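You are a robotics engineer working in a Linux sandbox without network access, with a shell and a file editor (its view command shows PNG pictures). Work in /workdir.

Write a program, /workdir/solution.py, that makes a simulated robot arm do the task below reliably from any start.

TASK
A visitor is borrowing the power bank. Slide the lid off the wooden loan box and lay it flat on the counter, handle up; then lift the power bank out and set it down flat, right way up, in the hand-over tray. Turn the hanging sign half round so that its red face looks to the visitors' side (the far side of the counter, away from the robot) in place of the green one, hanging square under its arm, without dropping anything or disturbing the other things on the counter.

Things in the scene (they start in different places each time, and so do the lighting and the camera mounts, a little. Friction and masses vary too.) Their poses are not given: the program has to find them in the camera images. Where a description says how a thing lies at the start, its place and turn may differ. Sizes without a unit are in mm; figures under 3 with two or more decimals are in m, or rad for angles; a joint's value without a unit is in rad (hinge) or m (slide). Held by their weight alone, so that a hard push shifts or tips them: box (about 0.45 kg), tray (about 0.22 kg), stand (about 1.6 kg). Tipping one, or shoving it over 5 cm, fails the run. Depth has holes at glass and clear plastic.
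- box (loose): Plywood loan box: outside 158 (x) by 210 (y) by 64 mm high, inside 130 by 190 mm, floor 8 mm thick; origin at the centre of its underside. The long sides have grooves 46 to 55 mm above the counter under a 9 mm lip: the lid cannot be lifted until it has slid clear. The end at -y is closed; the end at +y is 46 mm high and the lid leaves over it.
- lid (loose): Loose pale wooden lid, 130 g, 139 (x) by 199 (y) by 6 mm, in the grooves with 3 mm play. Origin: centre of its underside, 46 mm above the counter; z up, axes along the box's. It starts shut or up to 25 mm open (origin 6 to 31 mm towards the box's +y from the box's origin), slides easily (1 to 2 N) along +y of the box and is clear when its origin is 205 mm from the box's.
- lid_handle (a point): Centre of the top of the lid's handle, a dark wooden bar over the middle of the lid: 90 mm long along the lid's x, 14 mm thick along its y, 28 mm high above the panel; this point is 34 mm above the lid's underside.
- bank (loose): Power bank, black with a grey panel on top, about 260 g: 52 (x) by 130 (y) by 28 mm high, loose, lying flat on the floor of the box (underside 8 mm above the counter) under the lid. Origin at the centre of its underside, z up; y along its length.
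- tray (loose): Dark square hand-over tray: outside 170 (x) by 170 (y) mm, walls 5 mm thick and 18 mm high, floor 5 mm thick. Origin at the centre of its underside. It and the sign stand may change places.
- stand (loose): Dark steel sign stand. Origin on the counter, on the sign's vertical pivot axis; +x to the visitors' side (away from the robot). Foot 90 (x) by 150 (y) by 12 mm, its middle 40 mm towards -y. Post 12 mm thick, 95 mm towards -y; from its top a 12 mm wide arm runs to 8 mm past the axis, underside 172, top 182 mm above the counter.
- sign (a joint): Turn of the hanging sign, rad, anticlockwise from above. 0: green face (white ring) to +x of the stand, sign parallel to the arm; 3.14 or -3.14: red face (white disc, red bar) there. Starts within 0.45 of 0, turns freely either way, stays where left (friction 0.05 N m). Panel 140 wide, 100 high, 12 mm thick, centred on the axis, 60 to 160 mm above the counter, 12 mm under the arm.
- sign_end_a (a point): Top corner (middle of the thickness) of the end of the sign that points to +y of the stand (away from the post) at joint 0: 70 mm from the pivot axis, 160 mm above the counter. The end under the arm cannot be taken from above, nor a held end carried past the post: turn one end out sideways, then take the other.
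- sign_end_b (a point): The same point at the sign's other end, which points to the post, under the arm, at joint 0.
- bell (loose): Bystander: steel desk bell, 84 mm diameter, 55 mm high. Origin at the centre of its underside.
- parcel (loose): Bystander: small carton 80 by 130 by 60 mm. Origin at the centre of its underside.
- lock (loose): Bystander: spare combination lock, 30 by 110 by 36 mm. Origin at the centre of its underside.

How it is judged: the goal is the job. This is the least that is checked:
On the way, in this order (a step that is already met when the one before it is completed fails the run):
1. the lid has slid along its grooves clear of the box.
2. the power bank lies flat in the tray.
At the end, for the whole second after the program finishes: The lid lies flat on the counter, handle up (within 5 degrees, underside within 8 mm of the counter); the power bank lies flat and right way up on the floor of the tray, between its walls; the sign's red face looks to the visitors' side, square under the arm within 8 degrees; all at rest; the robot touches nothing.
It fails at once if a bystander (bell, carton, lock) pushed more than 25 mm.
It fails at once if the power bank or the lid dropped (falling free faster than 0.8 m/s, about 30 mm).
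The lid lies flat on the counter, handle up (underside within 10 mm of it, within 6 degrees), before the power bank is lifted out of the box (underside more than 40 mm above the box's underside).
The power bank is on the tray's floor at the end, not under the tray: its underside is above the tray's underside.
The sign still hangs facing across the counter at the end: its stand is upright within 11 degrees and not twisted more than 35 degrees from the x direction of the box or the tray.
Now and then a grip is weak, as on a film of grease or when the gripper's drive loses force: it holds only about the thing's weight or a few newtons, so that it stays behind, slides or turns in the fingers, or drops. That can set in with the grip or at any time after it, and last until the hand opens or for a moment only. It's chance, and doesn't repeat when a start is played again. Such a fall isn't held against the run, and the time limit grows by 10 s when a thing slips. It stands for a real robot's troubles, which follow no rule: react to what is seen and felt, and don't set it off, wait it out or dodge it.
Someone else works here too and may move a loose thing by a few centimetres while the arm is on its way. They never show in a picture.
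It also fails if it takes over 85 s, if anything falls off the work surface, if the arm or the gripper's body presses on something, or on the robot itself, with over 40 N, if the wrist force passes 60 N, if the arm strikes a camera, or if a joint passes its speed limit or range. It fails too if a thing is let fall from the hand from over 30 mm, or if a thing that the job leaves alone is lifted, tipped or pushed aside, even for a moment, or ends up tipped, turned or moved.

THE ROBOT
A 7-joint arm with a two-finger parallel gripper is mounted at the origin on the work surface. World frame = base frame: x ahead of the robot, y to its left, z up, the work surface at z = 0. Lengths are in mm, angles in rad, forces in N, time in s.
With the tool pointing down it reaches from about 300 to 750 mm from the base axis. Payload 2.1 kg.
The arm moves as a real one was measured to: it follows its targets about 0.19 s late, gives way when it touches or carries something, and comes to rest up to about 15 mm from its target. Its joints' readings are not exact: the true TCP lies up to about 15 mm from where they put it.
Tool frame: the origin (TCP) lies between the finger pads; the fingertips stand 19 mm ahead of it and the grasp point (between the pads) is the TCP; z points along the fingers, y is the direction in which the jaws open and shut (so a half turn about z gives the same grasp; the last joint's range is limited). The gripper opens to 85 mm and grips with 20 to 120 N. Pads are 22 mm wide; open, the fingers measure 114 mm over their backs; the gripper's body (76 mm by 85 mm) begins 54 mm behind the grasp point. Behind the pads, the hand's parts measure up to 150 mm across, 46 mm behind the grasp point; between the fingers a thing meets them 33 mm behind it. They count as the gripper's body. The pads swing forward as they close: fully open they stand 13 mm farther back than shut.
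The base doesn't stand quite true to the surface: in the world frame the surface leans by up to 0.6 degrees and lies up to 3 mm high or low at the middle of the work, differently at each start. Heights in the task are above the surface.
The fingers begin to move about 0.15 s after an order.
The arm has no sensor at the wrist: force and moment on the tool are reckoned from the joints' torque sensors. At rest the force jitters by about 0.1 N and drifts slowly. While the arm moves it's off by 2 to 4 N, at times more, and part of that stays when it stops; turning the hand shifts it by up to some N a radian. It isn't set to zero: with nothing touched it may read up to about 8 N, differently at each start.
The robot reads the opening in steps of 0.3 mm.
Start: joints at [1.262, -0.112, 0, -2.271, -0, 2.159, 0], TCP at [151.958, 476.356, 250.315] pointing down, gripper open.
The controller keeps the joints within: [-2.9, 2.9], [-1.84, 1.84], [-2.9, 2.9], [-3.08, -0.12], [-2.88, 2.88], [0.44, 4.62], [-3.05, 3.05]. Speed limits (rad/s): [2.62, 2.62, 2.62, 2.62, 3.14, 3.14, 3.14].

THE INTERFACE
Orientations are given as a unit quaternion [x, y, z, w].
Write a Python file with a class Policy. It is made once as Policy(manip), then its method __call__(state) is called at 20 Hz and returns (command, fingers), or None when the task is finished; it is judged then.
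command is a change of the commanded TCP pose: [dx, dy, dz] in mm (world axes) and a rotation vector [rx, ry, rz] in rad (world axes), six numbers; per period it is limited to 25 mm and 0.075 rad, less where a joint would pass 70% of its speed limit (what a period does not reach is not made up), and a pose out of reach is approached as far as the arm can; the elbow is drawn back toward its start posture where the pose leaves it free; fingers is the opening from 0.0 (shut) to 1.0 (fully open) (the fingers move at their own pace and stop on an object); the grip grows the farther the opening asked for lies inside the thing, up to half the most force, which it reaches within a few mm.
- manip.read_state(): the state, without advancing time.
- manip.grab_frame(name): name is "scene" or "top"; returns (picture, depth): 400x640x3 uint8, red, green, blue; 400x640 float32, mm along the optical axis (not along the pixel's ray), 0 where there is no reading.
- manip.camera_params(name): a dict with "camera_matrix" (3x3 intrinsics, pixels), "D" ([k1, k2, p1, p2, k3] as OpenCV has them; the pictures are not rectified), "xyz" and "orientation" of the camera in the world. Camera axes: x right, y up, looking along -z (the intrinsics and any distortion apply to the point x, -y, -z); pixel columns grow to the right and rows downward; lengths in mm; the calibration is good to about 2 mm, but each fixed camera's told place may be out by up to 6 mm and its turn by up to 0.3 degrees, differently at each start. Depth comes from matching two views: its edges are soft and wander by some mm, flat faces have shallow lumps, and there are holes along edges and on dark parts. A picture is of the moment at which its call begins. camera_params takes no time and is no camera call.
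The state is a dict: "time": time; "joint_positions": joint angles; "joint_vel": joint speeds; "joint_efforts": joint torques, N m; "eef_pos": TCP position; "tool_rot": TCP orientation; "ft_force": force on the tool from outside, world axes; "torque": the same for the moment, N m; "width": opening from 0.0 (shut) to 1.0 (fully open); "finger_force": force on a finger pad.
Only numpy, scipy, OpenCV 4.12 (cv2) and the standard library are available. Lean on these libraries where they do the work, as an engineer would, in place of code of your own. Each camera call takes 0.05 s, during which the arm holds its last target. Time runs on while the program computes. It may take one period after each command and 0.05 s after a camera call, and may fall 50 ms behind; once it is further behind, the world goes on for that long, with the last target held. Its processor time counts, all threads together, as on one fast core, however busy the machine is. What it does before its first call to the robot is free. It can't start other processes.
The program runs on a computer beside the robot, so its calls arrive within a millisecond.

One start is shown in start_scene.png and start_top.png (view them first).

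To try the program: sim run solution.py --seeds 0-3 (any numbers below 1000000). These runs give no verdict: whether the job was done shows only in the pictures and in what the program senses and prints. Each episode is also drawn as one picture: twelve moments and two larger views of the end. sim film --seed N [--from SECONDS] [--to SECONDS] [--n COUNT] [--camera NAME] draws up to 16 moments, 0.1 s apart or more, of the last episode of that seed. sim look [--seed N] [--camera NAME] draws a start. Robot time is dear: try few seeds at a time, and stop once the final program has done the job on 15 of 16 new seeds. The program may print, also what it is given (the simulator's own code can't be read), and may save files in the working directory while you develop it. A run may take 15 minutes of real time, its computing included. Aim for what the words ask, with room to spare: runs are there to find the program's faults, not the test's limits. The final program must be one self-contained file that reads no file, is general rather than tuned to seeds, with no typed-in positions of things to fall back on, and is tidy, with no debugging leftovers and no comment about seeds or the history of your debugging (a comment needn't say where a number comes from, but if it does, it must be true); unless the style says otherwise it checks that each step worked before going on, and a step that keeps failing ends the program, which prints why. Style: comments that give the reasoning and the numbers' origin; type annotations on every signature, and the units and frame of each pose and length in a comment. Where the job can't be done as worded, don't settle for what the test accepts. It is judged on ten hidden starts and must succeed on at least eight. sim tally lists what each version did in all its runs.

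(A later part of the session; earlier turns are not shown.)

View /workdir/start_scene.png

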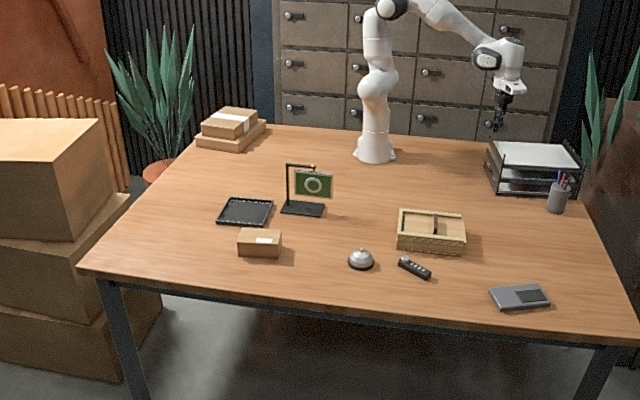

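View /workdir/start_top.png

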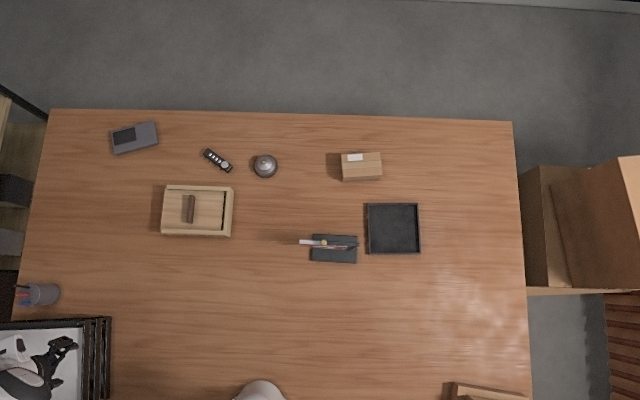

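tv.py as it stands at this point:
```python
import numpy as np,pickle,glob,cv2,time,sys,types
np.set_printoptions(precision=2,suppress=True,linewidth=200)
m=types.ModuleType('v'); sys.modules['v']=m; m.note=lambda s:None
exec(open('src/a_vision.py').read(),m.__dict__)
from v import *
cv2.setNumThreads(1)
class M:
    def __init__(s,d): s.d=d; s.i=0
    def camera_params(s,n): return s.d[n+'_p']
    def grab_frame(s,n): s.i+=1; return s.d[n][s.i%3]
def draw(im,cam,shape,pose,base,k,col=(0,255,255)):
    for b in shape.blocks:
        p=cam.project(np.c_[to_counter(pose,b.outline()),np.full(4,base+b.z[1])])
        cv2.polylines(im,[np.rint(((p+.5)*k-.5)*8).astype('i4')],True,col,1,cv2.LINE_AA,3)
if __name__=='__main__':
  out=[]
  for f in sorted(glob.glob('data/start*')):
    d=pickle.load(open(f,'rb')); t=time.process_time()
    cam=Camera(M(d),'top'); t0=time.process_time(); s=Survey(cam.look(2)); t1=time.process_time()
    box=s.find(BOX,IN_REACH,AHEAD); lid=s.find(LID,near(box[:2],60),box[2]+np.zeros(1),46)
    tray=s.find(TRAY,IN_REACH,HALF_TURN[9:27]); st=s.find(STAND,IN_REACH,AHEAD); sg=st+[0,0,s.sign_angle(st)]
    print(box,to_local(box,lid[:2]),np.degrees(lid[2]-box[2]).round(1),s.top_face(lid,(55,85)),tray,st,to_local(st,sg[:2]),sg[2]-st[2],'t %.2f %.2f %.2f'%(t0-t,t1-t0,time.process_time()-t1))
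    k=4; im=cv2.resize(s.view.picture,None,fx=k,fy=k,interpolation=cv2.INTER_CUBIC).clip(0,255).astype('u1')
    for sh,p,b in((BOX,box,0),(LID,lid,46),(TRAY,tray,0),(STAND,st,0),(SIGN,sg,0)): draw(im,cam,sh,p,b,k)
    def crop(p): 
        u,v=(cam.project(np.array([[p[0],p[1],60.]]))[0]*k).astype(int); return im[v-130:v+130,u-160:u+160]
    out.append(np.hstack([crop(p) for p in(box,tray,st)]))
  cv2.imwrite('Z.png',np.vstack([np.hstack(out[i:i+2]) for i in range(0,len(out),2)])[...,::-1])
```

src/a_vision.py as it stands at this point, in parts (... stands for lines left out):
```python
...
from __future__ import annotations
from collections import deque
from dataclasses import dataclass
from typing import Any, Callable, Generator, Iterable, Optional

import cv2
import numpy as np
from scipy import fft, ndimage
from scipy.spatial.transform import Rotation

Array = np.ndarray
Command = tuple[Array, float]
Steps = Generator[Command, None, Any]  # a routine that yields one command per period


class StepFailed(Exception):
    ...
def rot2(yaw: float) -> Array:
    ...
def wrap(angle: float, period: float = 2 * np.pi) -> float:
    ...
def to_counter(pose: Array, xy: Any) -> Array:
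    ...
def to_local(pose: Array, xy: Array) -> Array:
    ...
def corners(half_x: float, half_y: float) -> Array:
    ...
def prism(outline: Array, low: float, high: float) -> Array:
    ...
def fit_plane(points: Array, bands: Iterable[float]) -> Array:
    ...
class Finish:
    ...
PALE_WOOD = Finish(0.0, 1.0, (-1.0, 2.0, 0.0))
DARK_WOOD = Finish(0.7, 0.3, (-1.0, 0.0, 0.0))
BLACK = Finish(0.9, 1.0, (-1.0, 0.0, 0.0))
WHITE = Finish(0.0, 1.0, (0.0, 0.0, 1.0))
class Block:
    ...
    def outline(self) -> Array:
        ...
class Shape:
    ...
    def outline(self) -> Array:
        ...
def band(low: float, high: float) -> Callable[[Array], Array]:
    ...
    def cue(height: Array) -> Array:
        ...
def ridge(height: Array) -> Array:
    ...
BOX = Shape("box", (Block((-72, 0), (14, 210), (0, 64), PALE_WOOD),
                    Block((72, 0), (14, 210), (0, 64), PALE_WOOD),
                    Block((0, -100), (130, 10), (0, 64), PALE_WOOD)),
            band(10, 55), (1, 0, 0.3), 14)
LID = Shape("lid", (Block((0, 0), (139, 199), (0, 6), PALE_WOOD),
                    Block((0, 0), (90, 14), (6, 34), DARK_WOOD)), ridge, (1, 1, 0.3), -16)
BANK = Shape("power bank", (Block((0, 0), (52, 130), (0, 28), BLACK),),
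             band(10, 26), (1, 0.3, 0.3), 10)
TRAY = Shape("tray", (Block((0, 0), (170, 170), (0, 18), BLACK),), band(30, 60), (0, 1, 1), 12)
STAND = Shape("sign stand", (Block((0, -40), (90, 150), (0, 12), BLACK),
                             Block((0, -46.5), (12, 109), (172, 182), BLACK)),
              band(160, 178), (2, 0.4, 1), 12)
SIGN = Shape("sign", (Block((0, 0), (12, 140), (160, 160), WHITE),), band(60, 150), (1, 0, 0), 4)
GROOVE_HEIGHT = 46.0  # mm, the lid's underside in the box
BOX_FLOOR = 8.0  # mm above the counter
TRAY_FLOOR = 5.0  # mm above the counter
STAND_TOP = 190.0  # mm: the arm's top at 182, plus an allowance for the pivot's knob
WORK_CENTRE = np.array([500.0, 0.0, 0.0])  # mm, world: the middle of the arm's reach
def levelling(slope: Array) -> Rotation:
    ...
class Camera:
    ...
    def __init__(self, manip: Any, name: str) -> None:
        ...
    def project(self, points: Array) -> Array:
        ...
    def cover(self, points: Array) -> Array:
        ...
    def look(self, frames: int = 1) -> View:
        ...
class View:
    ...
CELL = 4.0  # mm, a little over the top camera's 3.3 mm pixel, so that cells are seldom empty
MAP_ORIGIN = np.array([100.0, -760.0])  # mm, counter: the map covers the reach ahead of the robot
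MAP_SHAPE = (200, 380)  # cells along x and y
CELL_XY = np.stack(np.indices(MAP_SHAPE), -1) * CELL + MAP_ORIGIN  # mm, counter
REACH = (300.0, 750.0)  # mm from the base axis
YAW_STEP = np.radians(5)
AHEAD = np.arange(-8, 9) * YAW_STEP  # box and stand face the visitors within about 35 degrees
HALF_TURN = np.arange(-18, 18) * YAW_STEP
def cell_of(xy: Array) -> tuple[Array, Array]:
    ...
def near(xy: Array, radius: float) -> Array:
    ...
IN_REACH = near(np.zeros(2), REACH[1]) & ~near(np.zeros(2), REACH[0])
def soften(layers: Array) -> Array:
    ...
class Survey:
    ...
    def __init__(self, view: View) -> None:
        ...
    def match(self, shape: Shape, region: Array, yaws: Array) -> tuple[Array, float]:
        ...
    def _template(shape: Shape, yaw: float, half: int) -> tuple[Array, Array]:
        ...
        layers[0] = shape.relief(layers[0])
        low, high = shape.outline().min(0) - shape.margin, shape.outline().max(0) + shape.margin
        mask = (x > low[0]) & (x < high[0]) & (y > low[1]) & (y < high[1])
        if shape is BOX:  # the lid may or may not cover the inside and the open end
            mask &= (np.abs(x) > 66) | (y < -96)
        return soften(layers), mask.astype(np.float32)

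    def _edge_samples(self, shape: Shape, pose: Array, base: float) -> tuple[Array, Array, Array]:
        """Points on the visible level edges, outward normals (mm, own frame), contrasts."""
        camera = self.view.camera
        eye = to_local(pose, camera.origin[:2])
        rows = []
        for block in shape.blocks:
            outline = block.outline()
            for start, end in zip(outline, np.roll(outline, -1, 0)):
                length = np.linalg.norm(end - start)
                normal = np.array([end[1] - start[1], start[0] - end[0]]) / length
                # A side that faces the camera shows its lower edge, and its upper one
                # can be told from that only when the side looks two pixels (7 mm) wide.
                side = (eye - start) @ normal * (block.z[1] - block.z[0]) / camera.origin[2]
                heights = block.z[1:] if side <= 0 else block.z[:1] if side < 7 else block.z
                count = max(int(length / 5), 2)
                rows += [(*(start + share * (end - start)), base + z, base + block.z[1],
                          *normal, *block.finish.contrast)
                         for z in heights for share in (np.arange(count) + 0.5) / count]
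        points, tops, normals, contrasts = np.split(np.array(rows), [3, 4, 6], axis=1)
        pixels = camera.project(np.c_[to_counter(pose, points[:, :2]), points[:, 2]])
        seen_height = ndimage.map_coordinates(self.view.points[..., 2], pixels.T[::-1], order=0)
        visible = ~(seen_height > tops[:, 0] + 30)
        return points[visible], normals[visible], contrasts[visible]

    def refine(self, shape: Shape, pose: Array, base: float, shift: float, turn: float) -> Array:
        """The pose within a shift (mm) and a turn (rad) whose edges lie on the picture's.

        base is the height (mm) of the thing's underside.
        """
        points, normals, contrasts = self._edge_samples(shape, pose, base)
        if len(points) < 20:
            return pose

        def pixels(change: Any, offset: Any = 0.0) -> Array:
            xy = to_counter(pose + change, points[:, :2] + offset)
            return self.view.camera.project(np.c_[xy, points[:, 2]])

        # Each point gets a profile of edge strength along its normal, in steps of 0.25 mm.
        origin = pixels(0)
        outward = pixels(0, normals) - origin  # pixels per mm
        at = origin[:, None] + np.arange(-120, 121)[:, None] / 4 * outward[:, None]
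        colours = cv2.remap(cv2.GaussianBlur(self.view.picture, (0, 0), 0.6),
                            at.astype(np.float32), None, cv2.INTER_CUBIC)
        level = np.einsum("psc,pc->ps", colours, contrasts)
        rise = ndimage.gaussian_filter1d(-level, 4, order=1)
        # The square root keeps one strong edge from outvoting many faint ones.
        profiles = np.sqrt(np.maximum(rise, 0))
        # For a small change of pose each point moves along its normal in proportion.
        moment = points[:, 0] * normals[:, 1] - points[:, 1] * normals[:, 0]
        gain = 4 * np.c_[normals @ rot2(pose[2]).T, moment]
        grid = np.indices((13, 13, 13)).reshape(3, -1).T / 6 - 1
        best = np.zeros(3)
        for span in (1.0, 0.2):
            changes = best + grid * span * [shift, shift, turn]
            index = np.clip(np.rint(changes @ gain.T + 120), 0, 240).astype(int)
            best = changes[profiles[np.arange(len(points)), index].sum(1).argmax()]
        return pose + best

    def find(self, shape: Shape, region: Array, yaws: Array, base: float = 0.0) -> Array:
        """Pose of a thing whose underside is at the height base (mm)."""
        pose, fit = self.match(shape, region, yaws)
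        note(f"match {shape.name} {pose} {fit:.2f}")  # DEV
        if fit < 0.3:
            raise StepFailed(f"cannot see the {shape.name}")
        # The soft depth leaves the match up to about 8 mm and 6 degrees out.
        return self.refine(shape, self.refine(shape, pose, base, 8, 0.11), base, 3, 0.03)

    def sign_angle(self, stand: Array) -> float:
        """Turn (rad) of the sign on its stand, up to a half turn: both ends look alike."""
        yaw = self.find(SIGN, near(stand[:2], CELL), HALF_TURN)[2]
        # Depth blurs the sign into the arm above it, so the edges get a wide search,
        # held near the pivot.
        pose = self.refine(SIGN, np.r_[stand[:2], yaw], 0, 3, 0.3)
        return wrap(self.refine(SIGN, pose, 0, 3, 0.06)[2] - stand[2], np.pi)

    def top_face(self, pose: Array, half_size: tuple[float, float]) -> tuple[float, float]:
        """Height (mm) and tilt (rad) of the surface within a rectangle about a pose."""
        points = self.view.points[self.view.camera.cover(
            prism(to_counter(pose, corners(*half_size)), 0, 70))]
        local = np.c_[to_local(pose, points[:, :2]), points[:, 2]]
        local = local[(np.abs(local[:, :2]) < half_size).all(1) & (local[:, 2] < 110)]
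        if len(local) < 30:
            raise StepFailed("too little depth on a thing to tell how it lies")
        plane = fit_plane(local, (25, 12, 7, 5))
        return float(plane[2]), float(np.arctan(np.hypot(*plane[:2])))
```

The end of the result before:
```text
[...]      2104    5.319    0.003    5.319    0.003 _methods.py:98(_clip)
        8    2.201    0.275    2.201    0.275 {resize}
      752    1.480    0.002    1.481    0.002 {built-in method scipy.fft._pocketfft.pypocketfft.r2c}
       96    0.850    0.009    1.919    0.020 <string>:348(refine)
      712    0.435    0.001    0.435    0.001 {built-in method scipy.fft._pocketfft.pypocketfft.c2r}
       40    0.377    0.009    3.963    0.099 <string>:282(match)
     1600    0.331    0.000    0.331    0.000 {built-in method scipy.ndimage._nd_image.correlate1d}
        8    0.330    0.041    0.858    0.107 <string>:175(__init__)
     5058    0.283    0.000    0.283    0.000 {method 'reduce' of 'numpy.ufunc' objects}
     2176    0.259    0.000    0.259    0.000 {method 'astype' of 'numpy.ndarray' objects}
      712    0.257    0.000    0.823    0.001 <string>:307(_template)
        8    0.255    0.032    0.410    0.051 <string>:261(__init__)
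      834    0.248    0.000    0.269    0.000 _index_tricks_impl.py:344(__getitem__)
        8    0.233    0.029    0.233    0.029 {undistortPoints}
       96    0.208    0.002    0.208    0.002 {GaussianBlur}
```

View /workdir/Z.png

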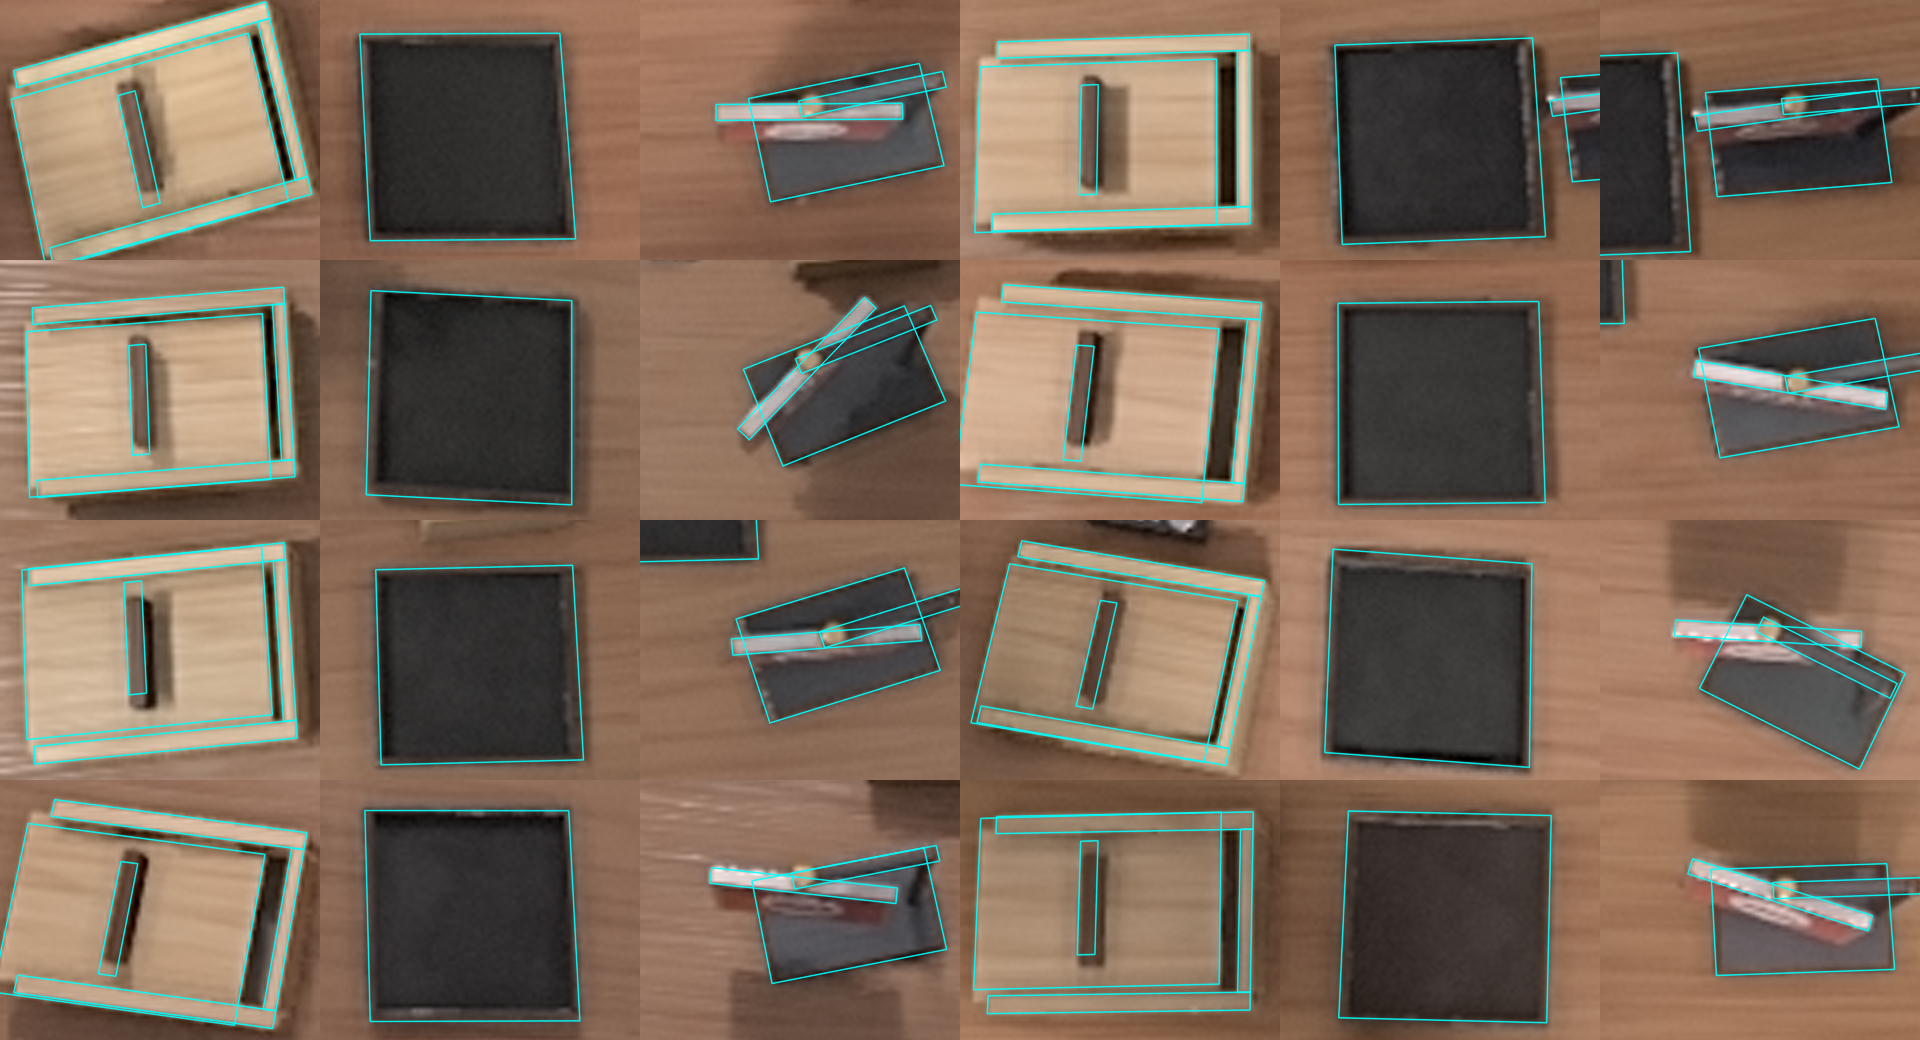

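```bash
cd /workdir; python3 - <<'E'
s=open('src/a_vision.py').read()
s=s.replace('''    def _edge_samples(self, shape: Shape, pose: Array, base: float) -> tuple[Array, Array, Array]:''','''    def _edge_samples(self, shape: Shape, pose: Array, base: float,
                      hidden: Optional[Array]) -> tuple[Array, Array, Array]:''')
s=s.replace('''        seen_height = ndimage.map_coordinates(self.view.points[..., 2], pixels.T[::-1], order=0)
        visible = ~(seen_height > tops[:, 0] + 30)
''','''        index = tuple(np.clip(np.rint(pixels), 0, [639, 399]).astype(int).T[::-1])
        visible = ~(self.view.points[index][:, 2] > tops[:, 0] + 30)
        if hidden is not None:
            visible &= ~hidden[index]
''')
s=s.replace('''    def refine(self, shape: Shape, pose: Array, base: float, shift: float, turn: float) -> Array:''','''    def refine(self, shape: Shape, pose: Array, base: float, shift: float, turn: float,
               hidden: Optional[Array] = None) -> Array:''')
s=s.replace("base is the height (mm) of the thing's underside.\n","base is the height (mm) of the thing's underside; hidden masks pixels to leave out.\n")
s=s.replace("self._edge_samples(shape, pose, base)","self._edge_samples(shape, pose, base, hidden)")
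a=s.index("        yaw = self.find(SIGN"); b=s.index("    def top_face")
s=s[:a]+'''        yaw = self.match(SIGN, near(stand[:2], CELL), HALF_TURN)[0][2]
        arm = self.view.camera.cover(prism(to_counter(stand, corners(8, 58) - [0, 46]), 172, 182))
        # Depth blurs the sign into the arm above it, so the edges get a wide search
        # about the pivot.
        pose = self.refine(SIGN, np.r_[stand[:2], yaw], 0, 2, 0.3, arm)
        pose = self.refine(SIGN, np.r_[stand[:2], pose[2]], 0, 1, 0.08, arm)
        return wrap(pose[2] - stand[2], np.pi)

'''+s[b:]
open('src/a_vision.py','w').write(s)
E
cat > src/b_arm.py <<'E'

def unmoved(before: View, now: View, solid: Array, hand: Array) -> bool:
    """Whether a thing's edges are where they were; solid, hand: corners (mm, counter)."""
    mask = now.camera.cover(solid) & ~now.camera.cover(hand)
    if mask.sum() < 100:
        return True
    # Gradients of the logarithm hardly change when the arm's shadow falls on a thing.
    old, new = (cv2.GaussianBlur(np.log(view.picture + 25), (0, 0), 0.8) for view in (before, now))
    likeness = []
    # A shift along an edge leaves that edge in place, so each direction is judged alone.
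    for order in ((1, 0), (0, 1)):
        a, b = (cv2.Sobel(picture, -1, *order)[mask].ravel() for picture in (old, new))
        likeness.append(a @ b / np.sqrt((a @ a) * (b @ b)))
    note(f"unmoved {np.array(likeness)} px {mask.sum()}")  # DEV
    return min(likeness) > 0.7


def shows_red(view: View, sign: Array) -> bool:
    """Whether the face of the sign (pose, counter frame) seen in a view is the red one."""
    face = view.camera.cover(prism(to_counter(sign, corners(6, 62)), 68, 152))
    red, green, _ = view.picture[face].T
    # The counter behind it has about 1.4 times as much red as green.
    return np.count_nonzero(red > 1.7 * green) > np.count_nonzero(green > 1.15 * red)


# ---------------------------------------------------------------------------- the arm

PERIOD = 0.05  # s
FULL_OPENING = 85.0  # mm
TURN_SPEED = 1.25  # rad/s, leaving room under the 1.5 rad/s that a command allows
TRAVEL_SPEED = 380.0  # mm/s
TOUCH_SPEED = 20.0  # mm/s; meeting the counter at this speed was measured to peak near 20 N
POINTING_DOWN = Rotation.from_rotvec([np.pi, 0, 0])


class Setback(Exception):
    """Something went otherwise than planned; the step has to look again and retry."""


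def tip_reach(opening: float) -> float:
    """How far (mm) the fingertips stand ahead of the TCP at an opening (mm).

    The pads swing on an arc, from 19 mm when shut to 6 mm when fully open.
    """
    return 19 - 13 * (opening / FULL_OPENING) ** 2.5


class Arm:
    """Moves the hand along paths in the counter frame, fingers down.

    Joint friction was measured to leave the hand about 6 mm and 1 degree off its target,
    so a PI loop on the joints' readings is closed round the robot's own controller.
    """

    def __init__(self, state: dict, slope: Array) -> None:
        self.state = state
        self.level = levelling(slope)  # world -> counter
        self.error = np.zeros(3)  # mm: where the TCP is, less where the readings put it
        self.opening = FULL_OPENING  # mm, as ordered
        self.held_width = 0.0  # mm of the thing in the hand; 0 when there is none
        self.forces: deque[Array] = deque([state["ft_force"]] * 8, maxlen=8)
        self._sent = self._reading()
        self._integral = np.zeros(6)  # mm and rad
        self._targets: deque[Array] = deque(maxlen=7)  # hand poses as read, newest last
        self._yaw = 0.0
        self.halt()

    def _reading(self) -> tuple[Array, Rotation]:
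        """The TCP's position (mm) and rotation in the counter frame, by the readings."""
        return (self.level.apply(self.state["eef_pos"] - WORK_CENTRE) + WORK_CENTRE,
                self.level * Rotation.from_quat(self.state["tool_rot"]))

    @property
    def pose(self) -> Array:
        """Where the hand is; its yaw runs on past a half turn, as the wrist does."""
        position, rotation = self._reading()
        axis = rotation.apply([1, 0, 0])
        yaw = self._yaw + wrap(np.arctan2(axis[1], axis[0]) - self._yaw)
        return np.r_[position + self.error, yaw]

    @property
    def target(self) -> Array:
        """The hand's pose at the end of the path sent so far."""
        return self._targets[-1] + np.r_[self.error, 0]

    @property
    def width(self) -> float:
        """The opening (mm) as read."""
        return self.state["width"] * FULL_OPENING

    def hull(self) -> Array:
        """Corners (mm, counter frame) of a solid round the fingers and the gripper."""
        x, y, z, yaw = self.pose
        pose = np.array([x, y, yaw])
        tips = corners(70 if self.held_width else 20, self.width / 2 + 24)
        return np.vstack([prism(to_counter(pose, tips), z - 35, z),
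                          prism(to_counter(pose, corners(48, 85)), z + 40, z + 200)])

    def nearest_yaw(self, yaw: float, xy: Array, sweep: float = 0.0) -> float:
        """The equivalent grasp yaw nearest the present one that the wrist can reach at xy
        (mm, counter frame), with room to turn on by sweep (rad)."""
        options = yaw + np.pi * np.arange(-3, 4)
        # Pointing down, the last joint (range 3.05) is the hand's bearing less its yaw.
        last_joint = np.arctan2(xy[1], xy[0]) - options
        options = options[np.maximum(np.abs(last_joint), np.abs(last_joint - sweep)) < 2.75]
        return float(options[np.argmin(np.abs(options - self.target[3]))])

    def halt(self) -> None:
        """Make the present pose the target, dropping what the arm has yet to follow."""
        self._targets.extend([self.pose - np.r_[self.error, 0]] * self._targets.maxlen)

    def step(self, target: Array) -> Steps:
        """One period towards a hand pose."""
        self._targets.append(target - np.r_[self.error, 0])
        self._yaw = target[3]
        # The arm is 0.19 s late: it is judged against the targets of 2 to 6 periods ago.
        due = np.mean(list(self._targets)[:5], axis=0)
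        position, rotation = self._reading()
        due_rotation = Rotation.from_rotvec([0, 0, due[3]]) * POINTING_DOWN
        miss = np.r_[due[:3] - position, (due_rotation * rotation.inv()).as_rotvec()]
        # Gains of 4 /s and 0.5 leave about 60 degrees of phase margin with that lag.
        bound = np.repeat([25.0, 0.08], 3)
        self._integral = np.clip(self._integral + 4 * PERIOD * miss, -bound, bound)
        trim = self._integral + 0.5 * miss
        wanted = (Rotation.from_rotvec(trim[3:]) * Rotation.from_rotvec([0, 0, target[3]])
                  * POINTING_DOWN)
        shift = self._targets[-1][:3] + trim[:3] - self._sent[0]
        turn = (wanted * self._sent[1].inv()).as_rotvec()
        shift *= 24.5 / max(np.linalg.norm(shift), 24.5)
        turn *= 0.074 / max(np.linalg.norm(turn), 0.074)
        self._sent = self._sent[0] + shift, Rotation.from_rotvec(turn) * self._sent[1]
        self.dev = (target.copy(), miss)  # DEV
        yield self.level.inv().apply([shift, turn]).ravel(), self.opening / FULL_OPENING
        self.forces.append(self.state["ft_force"])
        if self.held_width and self.width < self.held_width - 6:
            self.held_width = 0.0
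            self.halt()
            raise Setback("it slipped out of the fingers")

    def wait(self, seconds: float) -> Steps:
        """Hold the target."""
        for _ in range(round(seconds / PERIOD)):
            yield from self.step(self.target)

    def settle(self, tolerance: float = 1.5) -> Steps:
        """Hold the target until the hand is within a tolerance (mm) of it, or for 1 s."""
        for _ in range(20):
            miss = self.pose - self.target
            if np.linalg.norm(miss[:3]) < tolerance and abs(miss[3]) < tolerance / 120:
                return
            yield from self.step(self.target)

    def path(self, poses: Iterable[Array], speed: float) -> Array:
        """One hand pose per period through the given ones, at a speed (mm/s)."""
        knots = np.vstack([self.target, *poses])
        legs = np.diff(knots, axis=0)
        spans = np.maximum(np.linalg.norm(legs[:, :3], axis=1) / speed,
                           np.abs(legs[:, 3]) / TURN_SPEED)
        times = np.r_[0, np.cumsum(spans + 1e-6)]
        # A running mean ramps the speed up and down and rounds the corners.
        window = 7 if speed > 150 else 5
        ticks = np.arange(1 - window // 2, times[-1] / PERIOD + window // 2 + 1) * PERIOD
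        track = np.stack([np.interp(ticks, times, column) for column in knots.T], 1)
        return ndimage.uniform_filter1d(track, window, axis=0, mode="nearest")

    def move(self, *poses: Array, speed: float = TRAVEL_SPEED, bump: float = 15.0) -> Steps:
        """Move through hand poses; stop if the force jumps by more than bump (N).

        Only a jump counts, because the reckoned force drifts by several N in motion.
        """
        for pose in self.path(poses, speed):
            yield from self.step(pose)
            if np.linalg.norm(self.forces[-1] - self.forces[0]) > bump:
                self.halt()
                raise Setback("the hand bumped into something")

    def rise(self, height: float, speed: float = TRAVEL_SPEED) -> Steps:
        """Move straight up to a height (mm) of the TCP, if the hand is lower."""
        x, y, z, yaw = self.target
        if z < height:
            for pose in self.path([np.array([x, y, height, yaw])], speed):
                yield from self.step(pose)

    def touch_down(self, expected: float, doubt: float) -> Steps:
        """Lower until something bears the hand; return the TCP's height (mm) there.

        Contact is expected at a TCP height (mm), give or take a doubt (mm).
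        """
        x, y, z, yaw = self.target
        if z > expected + doubt:
            for pose in self.path([np.array([x, y, expected + doubt, yaw])], 70):
                yield from self.step(pose)
                if self.forces[-1][2] - self.forces[0][2] > 7:
                    self.halt()
                    return self.pose[2]
        # In a slow descent the force wanders by under 2 N.
        free = np.median(self.forces, axis=0)[2]
        while self.forces[-1][2] - free < 5:
            if self.pose[2] < expected - doubt - 10:
                raise Setback("nothing was felt under the hand")
            yield from self.step(self.target - [0, 0, TOUCH_SPEED * PERIOD, 0])
        self.halt()
        return self.pose[2]

    def slide(self, end: Array) -> Steps:
        """Draw a thing along its guides to a hand pose, giving way up and down to them."""
        free = np.median(self.forces, axis=0)[2]
        give = 0.0  # mm
        for pose in self.path([end], 85):
            yield from self.step(pose + [0, 0, give, 0])
            # The force's noise in motion is about 2 N; lifting an end of the box takes 3.5 N.
            push = self.forces[-1][2] - free
            give += 0.1 * (push - np.clip(push, -2, 3))
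            if np.linalg.norm(self.forces[-1] - self.forces[0]) > 20:
                self.halt()
                raise Setback("the lid jammed")

    def grip(self, width: float) -> Steps:
        """Shut the fingers on a thing of a width (mm) and check that they hold it."""
        self.opening = 0.0
        yield from self.wait(0.3)  # the fingers begin to move 0.15 s after the order
        for _ in range(30):
            before = self.width
            yield from self.wait(0.1)
            if abs(before - self.width) < 0.5:
                break
        yield from self.wait(0.1)
        note(f"grip {self.width:.1f} force {self.state['finger_force']:.1f}")  # DEV
        if abs(self.width - width) > 6:
            raise Setback(f"the fingers closed to {self.width:.0f} mm, not {width:.0f} mm")
        self.held_width = width

    def release(self) -> Steps:
        """Open the fingers 8 mm each way."""
        self.held_width = 0.0
        self.opening = min(self.width + 16, FULL_OPENING)
        yield from self.wait(0.4)

E
cat > src/c_job.py <<'E'

# ---------------------------------------------------------------------------- planning

TRAVEL_HEIGHT = 245.0  # mm of the TCP: the fingertips pass 36 mm over the stand
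CARRY_HEIGHT = 80.0  # mm of a carried thing's underside: 16 mm over the box's walls
WAYPOINTS = CELL_XY[::8, ::8][(near(np.zeros(2), 680) & ~near(np.zeros(2), 340)
                               & (CELL_XY[..., 0] > 280))[::8, ::8]]  # mm, counter


def viewpoint(camera: Camera, hand: Array, things: list[tuple[Array, float]]) -> Array:
    """The place (mm, counter) nearest a hand pose from where the arm hides none of the
    things, given as centre and radius (mm), from the top camera."""
    # The arm as a chain of balls (share of the TCP's distance from the base, height and
    # radius, in mm): fingers, gripper and wrist above the TCP, then forearm to elbow.
    z = hand[2]
    share, height, radius = np.array([
        (1, z, 50), (1, z + 70, 70), (1, z + 180, 85), (1, z + 340, 70), (0.8, z + 270, 110),
        (0.6, (z + 270) * 0.7 + 195, 100), (0.4, (z + 270) * 0.35 + 420, 80), (0.15, 650, 80)]).T
    spread = camera.origin[2] / (camera.origin[2] - height)
    shadows = camera.origin[:2] + (WAYPOINTS[:, None] * share[:, None] - camera.origin[:2]) * spread[:, None]
    clear = np.min([(np.linalg.norm(shadows - centre, axis=-1) - radius * spread).min(1) - size
                    for centre, size in things], axis=0)
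    return WAYPOINTS[np.argmin(np.linalg.norm(WAYPOINTS - hand[:2], axis=1) - 20 * np.minimum(clear, 0))]


def stand_points(stand: Array, angle: float) -> Array:
    """Points (mm, counter) along the stand's arm and along its sign, turned by angle (rad)."""
    along = np.c_[np.zeros(9), np.linspace(-1, 1, 9)]
    return np.vstack([to_counter(stand, along * 54 - [0, 47]),
                      to_counter(stand + [0, 0, angle], along * 70)])


def way_round(start: Array, end: Array, obstacle: Array) -> Optional[Array]:
    """The via point of the shortest low way past an obstacle's points (all mm, counter)."""
    vias = np.vstack([(start + end) / 2, WAYPOINTS])
    share = np.linspace(0, 1, 20)[:, None, None]
    ways = np.vstack([start + share * (vias - start), end + share * (vias - end)])
    room = KDTree(obstacle).query(ways)[0]
    # Hand and power bank sweep 70 mm about the TCP, and the stand may have been moved a
    # few cm. An end that lies nearer than that is simply approached from outside.
    needed = np.repeat(np.minimum(room[[0, 20], 0] - 2, 135), 20)[:, None]
    usable = (room >= needed).all(0) & (np.linalg.norm(ways, axis=-1) > REACH[0]).all(0)
    length = np.linalg.norm(vias - start, axis=1) + np.linalg.norm(vias - end, axis=1)
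    return vias[usable][np.argmin(length[usable])] if usable.any() else None


def lid_place(survey: Survey, start: Array) -> Array:
    """Centre (mm, counter) of a bare patch near start with room to turn the lid round."""
    taken = ndimage.binary_opening((survey.height > 12) | ~survey.seen, np.ones((2, 2)))
    room = ndimage.distance_transform_edt(~taken) * CELL
    # The lid's corners are 121 mm from its centre; up to 40 mm more is worth a detour.
    cost = np.linalg.norm(CELL_XY - start, axis=-1) - 4 * np.minimum(room, 161)
    usable = (room > 131) & near(np.zeros(2), 700) & ~near(np.zeros(2), 360)
    if not usable.any():
        raise StepFailed("there is no room on the counter for the lid")
    return CELL_XY[usable][np.argmin(cost[usable])]


def bank_place(tray: Array, yaw: float, obstacle: Array) -> Array:
    """Pose for the power bank in the tray: central and turned little from the hand's yaw,
    unless the stand (points in mm, counter) is too near for the hand."""
    def merit(pose: Array) -> float:
        local = np.abs(to_local(pose, obstacle))
        room = min(np.linalg.norm(np.maximum(local - half_size, 0), axis=1).min()
                   for half_size in ((26, 65), (70, 40)))  # power bank, opened gripper
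        return (min(room, 35) - 0.2 * np.linalg.norm(pose[:2] - tray[:2])
                - 5 * abs(wrap(pose[2] + np.pi / 2 - yaw, np.pi)))

    # Opened, the fingers reach 49 mm from the middle; the walls are at 80 mm.
    return max((np.r_[tray[:2] + shift * rot2(tray[2] + turn)[:, 0], tray[2] + turn]
                for turn in (0, np.pi / 2) for shift in (0, -20, 20)), key=merit)


# ----------------------------------------------------------------------------- the job

ATTEMPTS = 5
HANDLE_WIDTH = 14.0  # mm
BANK_WIDTH = 52.0  # mm
LID_CLEAR = 205.0  # mm from the box's origin to the lid's
PUSH_RADIUS = 52.0  # mm from the sign's pivot: the 22 mm pads end 7 mm short of its end
PUSH_OFFSET = 16.0  # mm from the sign's middle plane to the TCP when a finger's back touches
PUSH_HEIGHT = 159.0  # mm of the TCP: the fingertips reach 20 mm below the sign's top
SIGN_TOLERANCE = np.radians(3.5)  # leaves over half of the 8 degrees for the camera's error


class Job:
    """The three steps. Each looks, acts, and looks again until it sees that it is done."""

    survey: Survey  # the latest look of the top camera
    reference: View  # the scene camera's view at the same time

    def __init__(self, manip: Any, state: dict) -> None:
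        self.top, self.scene = Camera(manip, "top"), Camera(manip, "scene")
        self.arm = Arm(state, (self.top.slope + self.scene.slope) / 2)
        self.poses: dict[Shape, Array] = {}  # where things were last seen

    def run(self) -> Steps:
        """Do the whole job; raises StepFailed if a step cannot be done."""
        self.look()
        self.locate(TRAY)
        self.locate(STAND)
        yield from self.remove_lid()
        yield from self.hand_over_bank()
        yield from self.turn_sign()

    # ---- looking

    def look(self) -> None:
        """Take both cameras' views."""
        self.reference = self.scene.look()
        self.survey = Survey(self.top.look(2))

    def look_at(self, *things: tuple[Array, float]) -> Steps:
        """Take the empty hand up and out of the way of things (centre, radius; mm), and look."""
        _, _, z, yaw = self.arm.target
        yield from self.arm.rise(min(z + 40, TRAVEL_HEIGHT), 150)
        above = np.r_[self.arm.target[:2], TRAVEL_HEIGHT, yaw]
        aside = np.r_[viewpoint(self.top, above, list(things)), TRAVEL_HEIGHT, yaw]
        yield from self.arm.move(above, aside)
        yield from self.arm.settle(12)
        self.look()

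    def locate(self, shape: Shape) -> Array:
        """Pose of the box, tray or stand; once seen, it is sought within 10 cm of there."""
        known = self.poses.get(shape)
        region = IN_REACH if known is None else near(known[:2], 100)
        yaws = HALF_TURN[9:27] if shape is TRAY else AHEAD  # a square repeats every 90 degrees
        self.poses[shape] = self.survey.find(shape, region, yaws)
        note(f"{shape.name} {self.poses[shape]}")  # DEV
        return self.poses[shape]

    def locate_loose(self, shape: Shape, region: Array, thickness: float,
                     face: tuple[float, float]) -> tuple[Array, float, float]:
        """Pose, underside's height (mm) and tilt (rad) of the lid or the power bank, from
        the part (half sizes, mm) of its top face that lies a thickness (mm) higher."""
        pose, fit = self.survey.match(shape, region, HALF_TURN)
        if fit < 0.3:
            raise StepFailed(f"cannot see the {shape.name}")
        height, tilt = self.survey.top_face(pose, face)
        base = height - thickness
        pose = self.survey.refine(shape, self.survey.refine(shape, pose, base, 10, 0.12), base, 3, 0.03)
        note(f"{shape.name} {pose} fit {fit:.2f} base {base:.1f} tilt {np.degrees(tilt):.1f}")  # DEV
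        self.poses[shape] = pose
        return pose, base, tilt

    def check_unmoved(self, shape: Shape, pose: Array, base: float = 0.0) -> None:
        """Raise a Setback if a thing, its underside at base (mm), has left its pose."""
        outline = shape.outline()
        outline = outline + 12 * np.sign(outline - outline.mean(0))  # the cameras may disagree
        solid = prism(to_counter(pose, outline), base - 5, base + shape.blocks[-1].z[1] + 5)
        self.dev_check = (solid, self.arm.hull())  # DEV
        if not unmoved(self.reference, self.scene.look(), solid, self.arm.hull()):
            raise Setback(f"the {shape.name} has been moved")

    def learn(self, surprise: Array) -> None:
        """Correct the hand's place by how far (mm, counter) a thing it left lay from it."""
        note(f"learn {surprise} error {self.arm.error}")  # DEV
        # Arm and camera together are never out by more than about 25 mm.
        if np.linalg.norm(self.arm.error[:2] + surprise) < 25:
            self.arm.error[:2] += surprise

    # ---- moving

    def hover(self, xy: Array, z: float, yaw: float, opening: float) -> Steps:
        """Take the empty hand over everything to a pose, with an opening (mm)."""
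        self.arm.opening = opening
        yield from self.arm.rise(TRAVEL_HEIGHT)
        yield from self.arm.move(np.r_[xy, TRAVEL_HEIGHT, yaw], np.r_[xy, z, yaw])
        yield from self.arm.settle(3)

    def carry(self, xy: Array, yaw: float) -> Steps:
        """Carry the power bank round the stand, staying low in case it should slip."""
        start = self.arm.target
        end = np.r_[xy, start[2], yaw]
        via = way_round(start[:2], xy, self.obstacle)
        if via is None:
            lift = np.array([0, 0, STAND_TOP + 20 - CARRY_HEIGHT, 0])
            yield from self.arm.move(start + lift, end + lift, end, speed=250)
        else:
            first, second = np.linalg.norm([via - start[:2], xy - via], axis=1) + 1e-6
            via_yaw = start[3] + (yaw - start[3]) * first / (first + second)
            yield from self.arm.move(np.r_[via, start[2], via_yaw], end, speed=280)
        yield from self.arm.settle(3)

    def recover(self, setback: Setback) -> Steps:
        """Leave the hand empty and free to rise, lowering what it still holds."""
        print(f"{self.arm.state['time']:.1f} s: {setback}; looking again")
        if self.arm.held_width:
            try:
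                yield from self.arm.touch_down(30, 10)
            except Setback:
                pass  # it fell, or the hand is down at the counter: either way, let go
        if self.arm.opening == 0 and self.arm.width > 2:
            yield from self.arm.release()

    # ---- the lid

    def remove_lid(self) -> Steps:
        """Get the lid out of its grooves and flat on the counter."""
        region, taken, left = None, None, None
        for attempt in range(ATTEMPTS + 1):
            box = self.locate(BOX)
            lid, base, tilt = self.locate_loose(
                LID, near(box[:2], 60) if region is None else region, 6, (55, 85))
            if base < 5 and tilt < np.radians(4):
                if left is not None:
                    self.learn_from_lid(taken, left, lid)
                return
            if attempt == ATTEMPTS:
                break
            along = to_local(box, lid[:2])
            in_grooves = (abs(along[0]) < 25 and along[1] < LID_CLEAR - 3 and base > 30
                          and abs(wrap(lid[2] - box[2], np.pi)) < 0.2)
            if in_grooves:  # they hide the lid's sides, but also say where it is
                lid = np.r_[to_counter(box, [0, along[1]]), box[2]]
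            left = None
            try:
                taken = yield from self.take_lid(box, lid, base, in_grooves)
                left = yield from self.lay_lid(box, in_grooves)
            except Setback as setback:
                yield from self.recover(setback)
            hand = self.arm.pose[:2]
            region = near(hand, 150) | near(lid[:2], 100) | near((hand + lid[:2]) / 2, 150)
            yield from self.look_at((box[:2], 130), (hand, 100))
        raise StepFailed("the lid does not get flat on the counter")

    def take_lid(self, box: Array, lid: Array, base: float, in_grooves: bool) -> Steps:
        """Grip the handle of the lid, whose underside is at base (mm); return its pose."""
        opening = 70.0  # mm: 28 mm each side of the handle, as the hand's error is unknown
        aim = lid[:2]
        if in_grooves:
            base = GROOVE_HEIGHT
            # Closing fingers draw the lid to them; aim so that they cannot ram it shut.
            aim = to_counter(box, [0, max(to_local(box, aim)[1], 18)])
        yaw = self.arm.nearest_yaw(lid[2], aim)
        on_panel = base + 6 + tip_reach(opening)
        yield from self.hover(aim, on_panel + 50, yaw, opening)
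        self.check_unmoved(LID, lid, base)
        touched = yield from self.arm.touch_down(on_panel, 18)
        note(f"touch lid {touched - on_panel:.1f}")  # DEV
        if touched > on_panel + 20:
            raise Setback("a finger landed on the handle")
        if in_grooves:
            self.arm.error[2] += on_panel - touched
        # Shut, the fingertips are to stand 4 mm above the panel.
        yield from self.arm.rise(self.arm.target[2] + tip_reach(0) - tip_reach(opening) + 4, 60)
        yield from self.arm.grip(HANDLE_WIDTH)
        # Along the handle the hand is wherever its error put it; across it, the lid followed.
        return np.r_[lid[:2] - self.arm.pose[:2], self.arm.pose[3]]

    def lay_lid(self, box: Array, in_grooves: bool) -> Steps:
        """Take the held lid clear of the box and lay it down; return the hand's pose there."""
        above_underside = 6 + 4 + tip_reach(0)  # mm up to the TCP
        _, _, z, yaw = self.arm.target
        if in_grooves:
            # Far enough for the lid's corners (121 mm) to swing past the box's end (105 mm).
            travel = 240 - to_local(box, self.arm.target[:2])[1]
            yield from self.arm.slide(self.arm.target + np.r_[travel * rot2(box[2])[:, 1], 0, 0])
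            dragged = Survey(self.top.look()).find(BOX, near(box[:2], 60), box[2] + AHEAD[6:11])
            note(f"box after slide {dragged - box}")  # DEV
            if to_local(dragged, self.arm.pose[:2])[1] < LID_CLEAR + 10:
                raise Setback("the box followed the lid")
        else:
            z = CARRY_HEIGHT + above_underside
            yield from self.arm.rise(z, 100)
        place = lid_place(self.survey, self.arm.target[:2])
        note(f"lid place {place} from {self.arm.target}")  # DEV
        # A quarter turn sets the jaws as the power bank needs them, and lets the lid's
        # place show the hand's error in both directions.
        turn = np.pi / 2 if yaw < 1 else -np.pi / 2
        yield from self.arm.move(np.r_[place, z, yaw + turn], speed=200)
        yield from self.arm.settle(3)
        touched = yield from self.arm.touch_down(above_underside, 8)
        note(f"lay lid {touched - above_underside:.1f}")  # DEV
        yield from self.arm.wait(0.15)
        left = self.arm.pose
        yield from self.arm.release()
        return left

    def learn_from_lid(self, taken: Array, left: Array, lid: Array) -> None:
        """Learn the hand's error from the lid's pose, the hand's pose when it left the lid,
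        and taken: the lid's offset (mm, counter) from the hand and the hand's yaw at the grip."""
        if abs(wrap(lid[2] - left[3], np.pi)) > 0.05:
            return  # it has shifted since
        # With e the error and u, v the handle's direction when taken and when left:
        # lid = hand + e + ((offset - e) . u) v
        u, v = rot2(taken[2])[:, 0], rot2(left[3])[:, 0]
        self.learn(np.linalg.solve(np.eye(2) - np.outer(v, u),
                                   lid[:2] - left[:2] - (taken[:2] @ u) * v))

    # ---- the power bank

    def hand_over_bank(self) -> Steps:
        """Get the power bank flat on the floor of the tray."""
        region, left = near(self.poses[BOX][:2], 90), None
        for attempt in range(ATTEMPTS + 1):
            tray, stand = self.locate(TRAY), self.locate(STAND)
            self.obstacle = stand_points(stand, self.survey.sign_angle(stand))
            bank, base, tilt = self.locate_loose(BANK, region, 28, (18, 55))
            inside = np.abs(to_local(tray, to_counter(bank, BANK.outline()))).max() < 83
            if inside and abs(base - TRAY_FLOOR) < 6 and tilt < np.radians(5):
                if left is not None:  # the jaws centred it, so it shows the error across it
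                    across = rot2(bank[2])[:, 0]
                    self.learn((bank[:2] - left[:2]) @ across * across)
                return
            if attempt == ATTEMPTS:
                break
            left = None
            try:
                yield from self.take_bank(bank, base)
                left = yield from self.lay_bank(tray)
            except Setback as setback:
                yield from self.recover(setback)
            hand = self.arm.pose[:2]
            region = near(hand, 200)
            yield from self.look_at((hand, 100), (self.poses[TRAY][:2], 110), (stand[:2], 110))
        raise StepFailed("the power bank does not get flat in the tray")

    def take_bank(self, bank: Array, base: float) -> Steps:
        """Grip the power bank, whose underside is at base (mm), and lift it."""
        box = self.poses[BOX]
        in_box = to_local(box, bank[:2])
        play = 12.0  # mm between each finger and the power bank
        if (np.abs(in_box) < [65, 95]).all():
            if base < 15:
                base = BOX_FLOOR
            # Share the narrower gap to a wall; a finger is about 20 mm thick at the rim.
            play = np.clip((65 - abs(in_box[0]) - BANK_WIDTH / 2 - 20) / 2, 6, play)
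        note(f"bank in box {in_box} {wrap(bank[2] - box[2], np.pi):.2f} play {play:.1f}")  # DEV
        yaw = self.arm.nearest_yaw(bank[2] + np.pi / 2, bank[:2])
        yield from self.hover(bank[:2], 105, yaw, BANK_WIDTH + 2 * play)
        self.check_unmoved(BANK, bank, base)
        yield from self.arm.move(np.r_[bank[:2], base + BANK_GRIP, yaw], speed=50, bump=9)
        yield from self.arm.settle(2)
        yield from self.arm.grip(BANK_WIDTH)
        yield from self.arm.rise(CARRY_HEIGHT + BANK_GRIP, 90)
        yield from self.arm.settle(6)

    def lay_bank(self, tray: Array) -> Steps:
        """Carry the held power bank to the tray and set it down; return the hand's pose there."""
        for _ in range(3):
            place = bank_place(tray, self.arm.target[3], self.obstacle)
            note(f"bank place {place}")  # DEV
            yield from self.carry(place[:2], self.arm.nearest_yaw(place[2] + np.pi / 2, place[:2]))
            try:
                self.check_unmoved(TRAY, tray)
                break
            except Setback as setback:
                print(f"{self.arm.state['time']:.1f} s: {setback}; looking again")
            aside = viewpoint(self.top, self.arm.target, [(tray[:2], 150)])
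            yield from self.carry(aside, self.arm.target[3])
            self.look()
            tray = self.locate(TRAY)
        on_floor = TRAY_FLOOR + BANK_GRIP
        touched = yield from self.arm.touch_down(on_floor, 10)
        note(f"lay bank {touched - on_floor:.1f}")  # DEV
        yield from self.arm.wait(0.15)
        left = self.arm.pose
        yield from self.arm.release()
        return left

    # ---- the sign

    def turn_sign(self) -> Steps:
        """Push the sign round clockwise, one end and then the other, until it hangs square."""
        pushed = None
        for attempt in range(ATTEMPTS + 3):
            stand = self.locate(STAND)
            angle = self.survey.sign_angle(stand)
            # A face turned to the visitors tells the two ends apart; a sign that stands
            # more across is taken to be on its way round.
            if abs(angle) < 0.8:
                angle -= np.pi * shows_red(self.reference, stand + [0, 0, angle])
            elif angle > 0:
                angle -= np.pi
            note(f"sign {np.degrees(angle):.1f}")  # DEV
            if pushed is not None:
                goal, hand, sense = pushed
                heading = hand[3] + wrap(stand[2] + np.pi / 2 + angle - hand[3], np.pi)
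                across = rot2(heading)[:, 1]
                side = np.sign(across @ sense)
                if abs(angle - goal) < 0.25:
                    self.learn(((stand[:2] - hand[:2]) @ across - side * PUSH_OFFSET) * across)
            if abs(angle + np.pi) < SIGN_TOLERANCE:
                return
            if attempt == ATTEMPTS + 2:
                break
            # End a is pushed until end b is well out from the post; b does the rest.
            end, goal = (np.pi / 2, -2.1) if angle > -1.5 else (-np.pi / 2, -np.pi)
            pushed = None
            try:
                hand, sense = yield from self.push_sign(stand, end + angle, end + goal)
                pushed = goal, hand, sense
            except Setback as setback:
                yield from self.recover(setback)
            yield from self.look_at((stand[:2], 125))
        raise StepFailed("the sign does not come square with its red face out")

    def push_sign(self, stand: Array, start: float, goal: float) -> Steps:
        """Push an end of the sign from one bearing to another (rad, stand's frame).

        Returns the hand's pose at the goal and the direction (counter) of the push there.
        """
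        sense = np.sign(goal - start)
        # The jaws' axis follows the arc, so the hand's narrow side faces the pivot's knob.
        yaw = self.arm.nearest_yaw(stand[2] + start, stand[:2], goal - start)

        def behind(bearing: float, gap: float) -> Array:
            local = rot2(bearing) @ [PUSH_RADIUS, -sense * (PUSH_OFFSET + gap)]
            return np.r_[to_counter(stand, local), PUSH_HEIGHT, yaw + bearing - start]

        entry = behind(start, 16)
        yield from self.hover(entry[:2], STAND_TOP + 30, yaw, 0.0)
        self.check_unmoved(STAND, stand)
        yield from self.arm.move(entry, speed=70, bump=7)
        arc = [behind(bearing, 0) for bearing in np.linspace(start, goal, 24)]
        yield from self.arm.move(*arc, speed=55, bump=9)
        yield from self.arm.settle(0.8)
        hand = self.arm.pose
        yield from self.arm.move(behind(goal, 8), speed=60)
        return hand, sense * rot2(stand[2] + goal)[:, 1]


BANK_GRIP = 10 + tip_reach(BANK_WIDTH)  # mm from the power bank's underside up to the TCP


class Policy:
    """Runs the job, one command per call."""

    def __init__(self, manip: Any) -> None:
        self.job = Job(manip, manip.read_state())
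        self.steps = self.job.run()

    def __call__(self, state: dict) -> Optional[Command]:
        self.job.arm.state = state
        try:
            return next(self.steps)
        except StopIteration:
            print(f"{state['time']:.1f} s: done")
        except StepFailed as failure:
            print(f"{state['time']:.1f} s: giving up: {failure}")
        return None
E
sed -i 's/^from scipy.spatial.transform import Rotation/from scipy.spatial import KDTree\nfrom scipy.spatial.transform import Rotation/' src/a_vision.py
cat > src/z_dev.py <<'E'


import pickle, time, traceback
np.set_printoptions(precision=2, suppress=True)
_D = {'log': [], 'frames': [], 'notes': [], 't': 0.0}
def note(s):
    _D['notes'].append((_D['t'], s))
    if not s.startswith('match'): print('%.1f %s' % (_D['t'], s))
class _Manip:
    def __init__(s, m): s.m = m
    def __getattr__(s, k): return getattr(s.m, k)
    def grab_frame(s, n):
        f = s.m.grab_frame(n); _D['frames'].append((_D['t'], n, f, getattr(_D.get('job'), 'dev_check', None))); return f
_Policy = Policy
class Policy(_Policy):
    def __init__(s, manip):
        _D['cams'] = {n: manip.camera_params(n) for n in ('top', 'scene')}
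        super().__init__(_Manip(manip)); _D['job'] = s.job
    def __call__(s, st):
        _D['t'] = st['time']
        try: r = super().__call__(st)
        except Exception: print(traceback.format_exc()); r = None
        a = s.job.arm
        if r is not None: _D['log'].append(dict(st, pose=a.pose, target=a.dev[0], miss=a.dev[1], integ=a._integral.copy(), opening=a.opening))
        else:
            _D.pop('job'); tag = '%d' % abs(_D['cams']['top']['xyz'][0] * 1000)
            pickle.dump(_D, open('/workdir/data/run_%s.pkl' % tag, 'wb')); print('tag', tag)
        return r
E
cat > build.sh <<'E'
cat src/a_vision.py src/b_arm.py src/c_job.py src/z_dev.py > dev.py
cat src/a_vision.py src/b_arm.py src/c_job.py | grep -v '# DEV$' > solution.py
E
sh build.sh; sim run dev.py --seeds 0
```

```text
seed 0: ran (58.3 s, 1.15 s of it while the program computed)
  peaks (forces smoothed over 0.04 s; joint_speed as a share of its limit): {'wrist_N': 11.41, 'joint_speed': 0.46}
  printed:
    0.3 tray [ 581.87 -204.43   -0.02]
    0.3 sign stand [ 433.93 -390.23    0.14]
    0.3 box [506.5  112.37  -0.1 ]
    0.3 lid [520.1  139.97  -0.09] fit 0.66 base 46.2 tilt 1.2
    3.7 unmoved [0.95 0.9 ] px 1772
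    5.2 touch lid 9.2
    6.5 grip 13.0 force 46.7
    9.2 box after slide [ 0.07  0.07 -0.  ]
    9.2 lid place [532. 416.] from [531.86 351.04  75.67  -0.1 ]
    11.6 lay lid 7.6
    14.3 box [506.67 112.57  -0.1 ]
    14.3 lid [533.1  423.33   1.46] fit 0.65 base -0.4 tilt 0.7
    14.3 learn [-0.98  8.28] error [ 0.    0.   -9.16]
    14.3 tray [ 578.47 -203.97   -0.02]
    14.3 sign stand [ 433.97 -390.3     0.14]
    14.3 power bank [509.67 134.07  -0.17] fit 0.82 base 8.4 tilt 0.8
    14.3 bank in box [ 0.9  21.69] -0.07 play 9.1
    17.6 unmoved [0.88 0.88] px 915
    19.8 grip 50.5 force 66.6
    20.8 bank place [ 578.47 -203.97   -0.02]
    23.4 unmoved [0.95 0.95] px 1790
    25.1 lay bank 1.7
    27.7 tray [ 581.77 -203.9    -0.02]
    27.7 sign stand [ 434.4  -389.8     0.14]
    27.7 power bank [ 565.07 -218.93   -0.14] fit 0.87 base 3.6 tilt 0.3
    27.7 bank in box [  90.32 -324.26] -0.05 play 12.0
    30.1 unmoved [0.95 0.98] px 871
    31.7 s: the hand bumped into something; looking again
    33.7 tray [ 581.87 -203.9    -0.02]
    33.7 sign stand [ 434.33 -389.4     0.14]
    33.7 power bank [ 564.73 -218.93   -0.13] fit 0.87 base 4.3 tilt 1.1
    33.7 sign stand [ 434.33 -389.4     0.14]
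    33.7 sign -19.1
    36.2 unmoved [0.99 0.98] px 3089
    42.6 sign stand [ 435.9  -389.      0.13]
    42.6 sign -122.4
    42.6 learn [-0.94 -2.02] error [-0.98  8.28 -9.16]
    44.5 unmoved [0.99 0.99] px 3181
    49.9 sign stand [ 435.5  -389.73    0.12]
    49.9 sign -194.5
    52.0 unmoved [0.99 0.99] px 2786
    56.7 sign stand [ 434.83 -389.47    0.13]
    56.7 sign -177.2
    56.7 learn [0.14 0.03] error [-1.92  6.26 -9.16]
    56.7 s: done
    tag 378643
seed 0 drawn, picture: /workdir/pics/film_10_0.png
1 run
```

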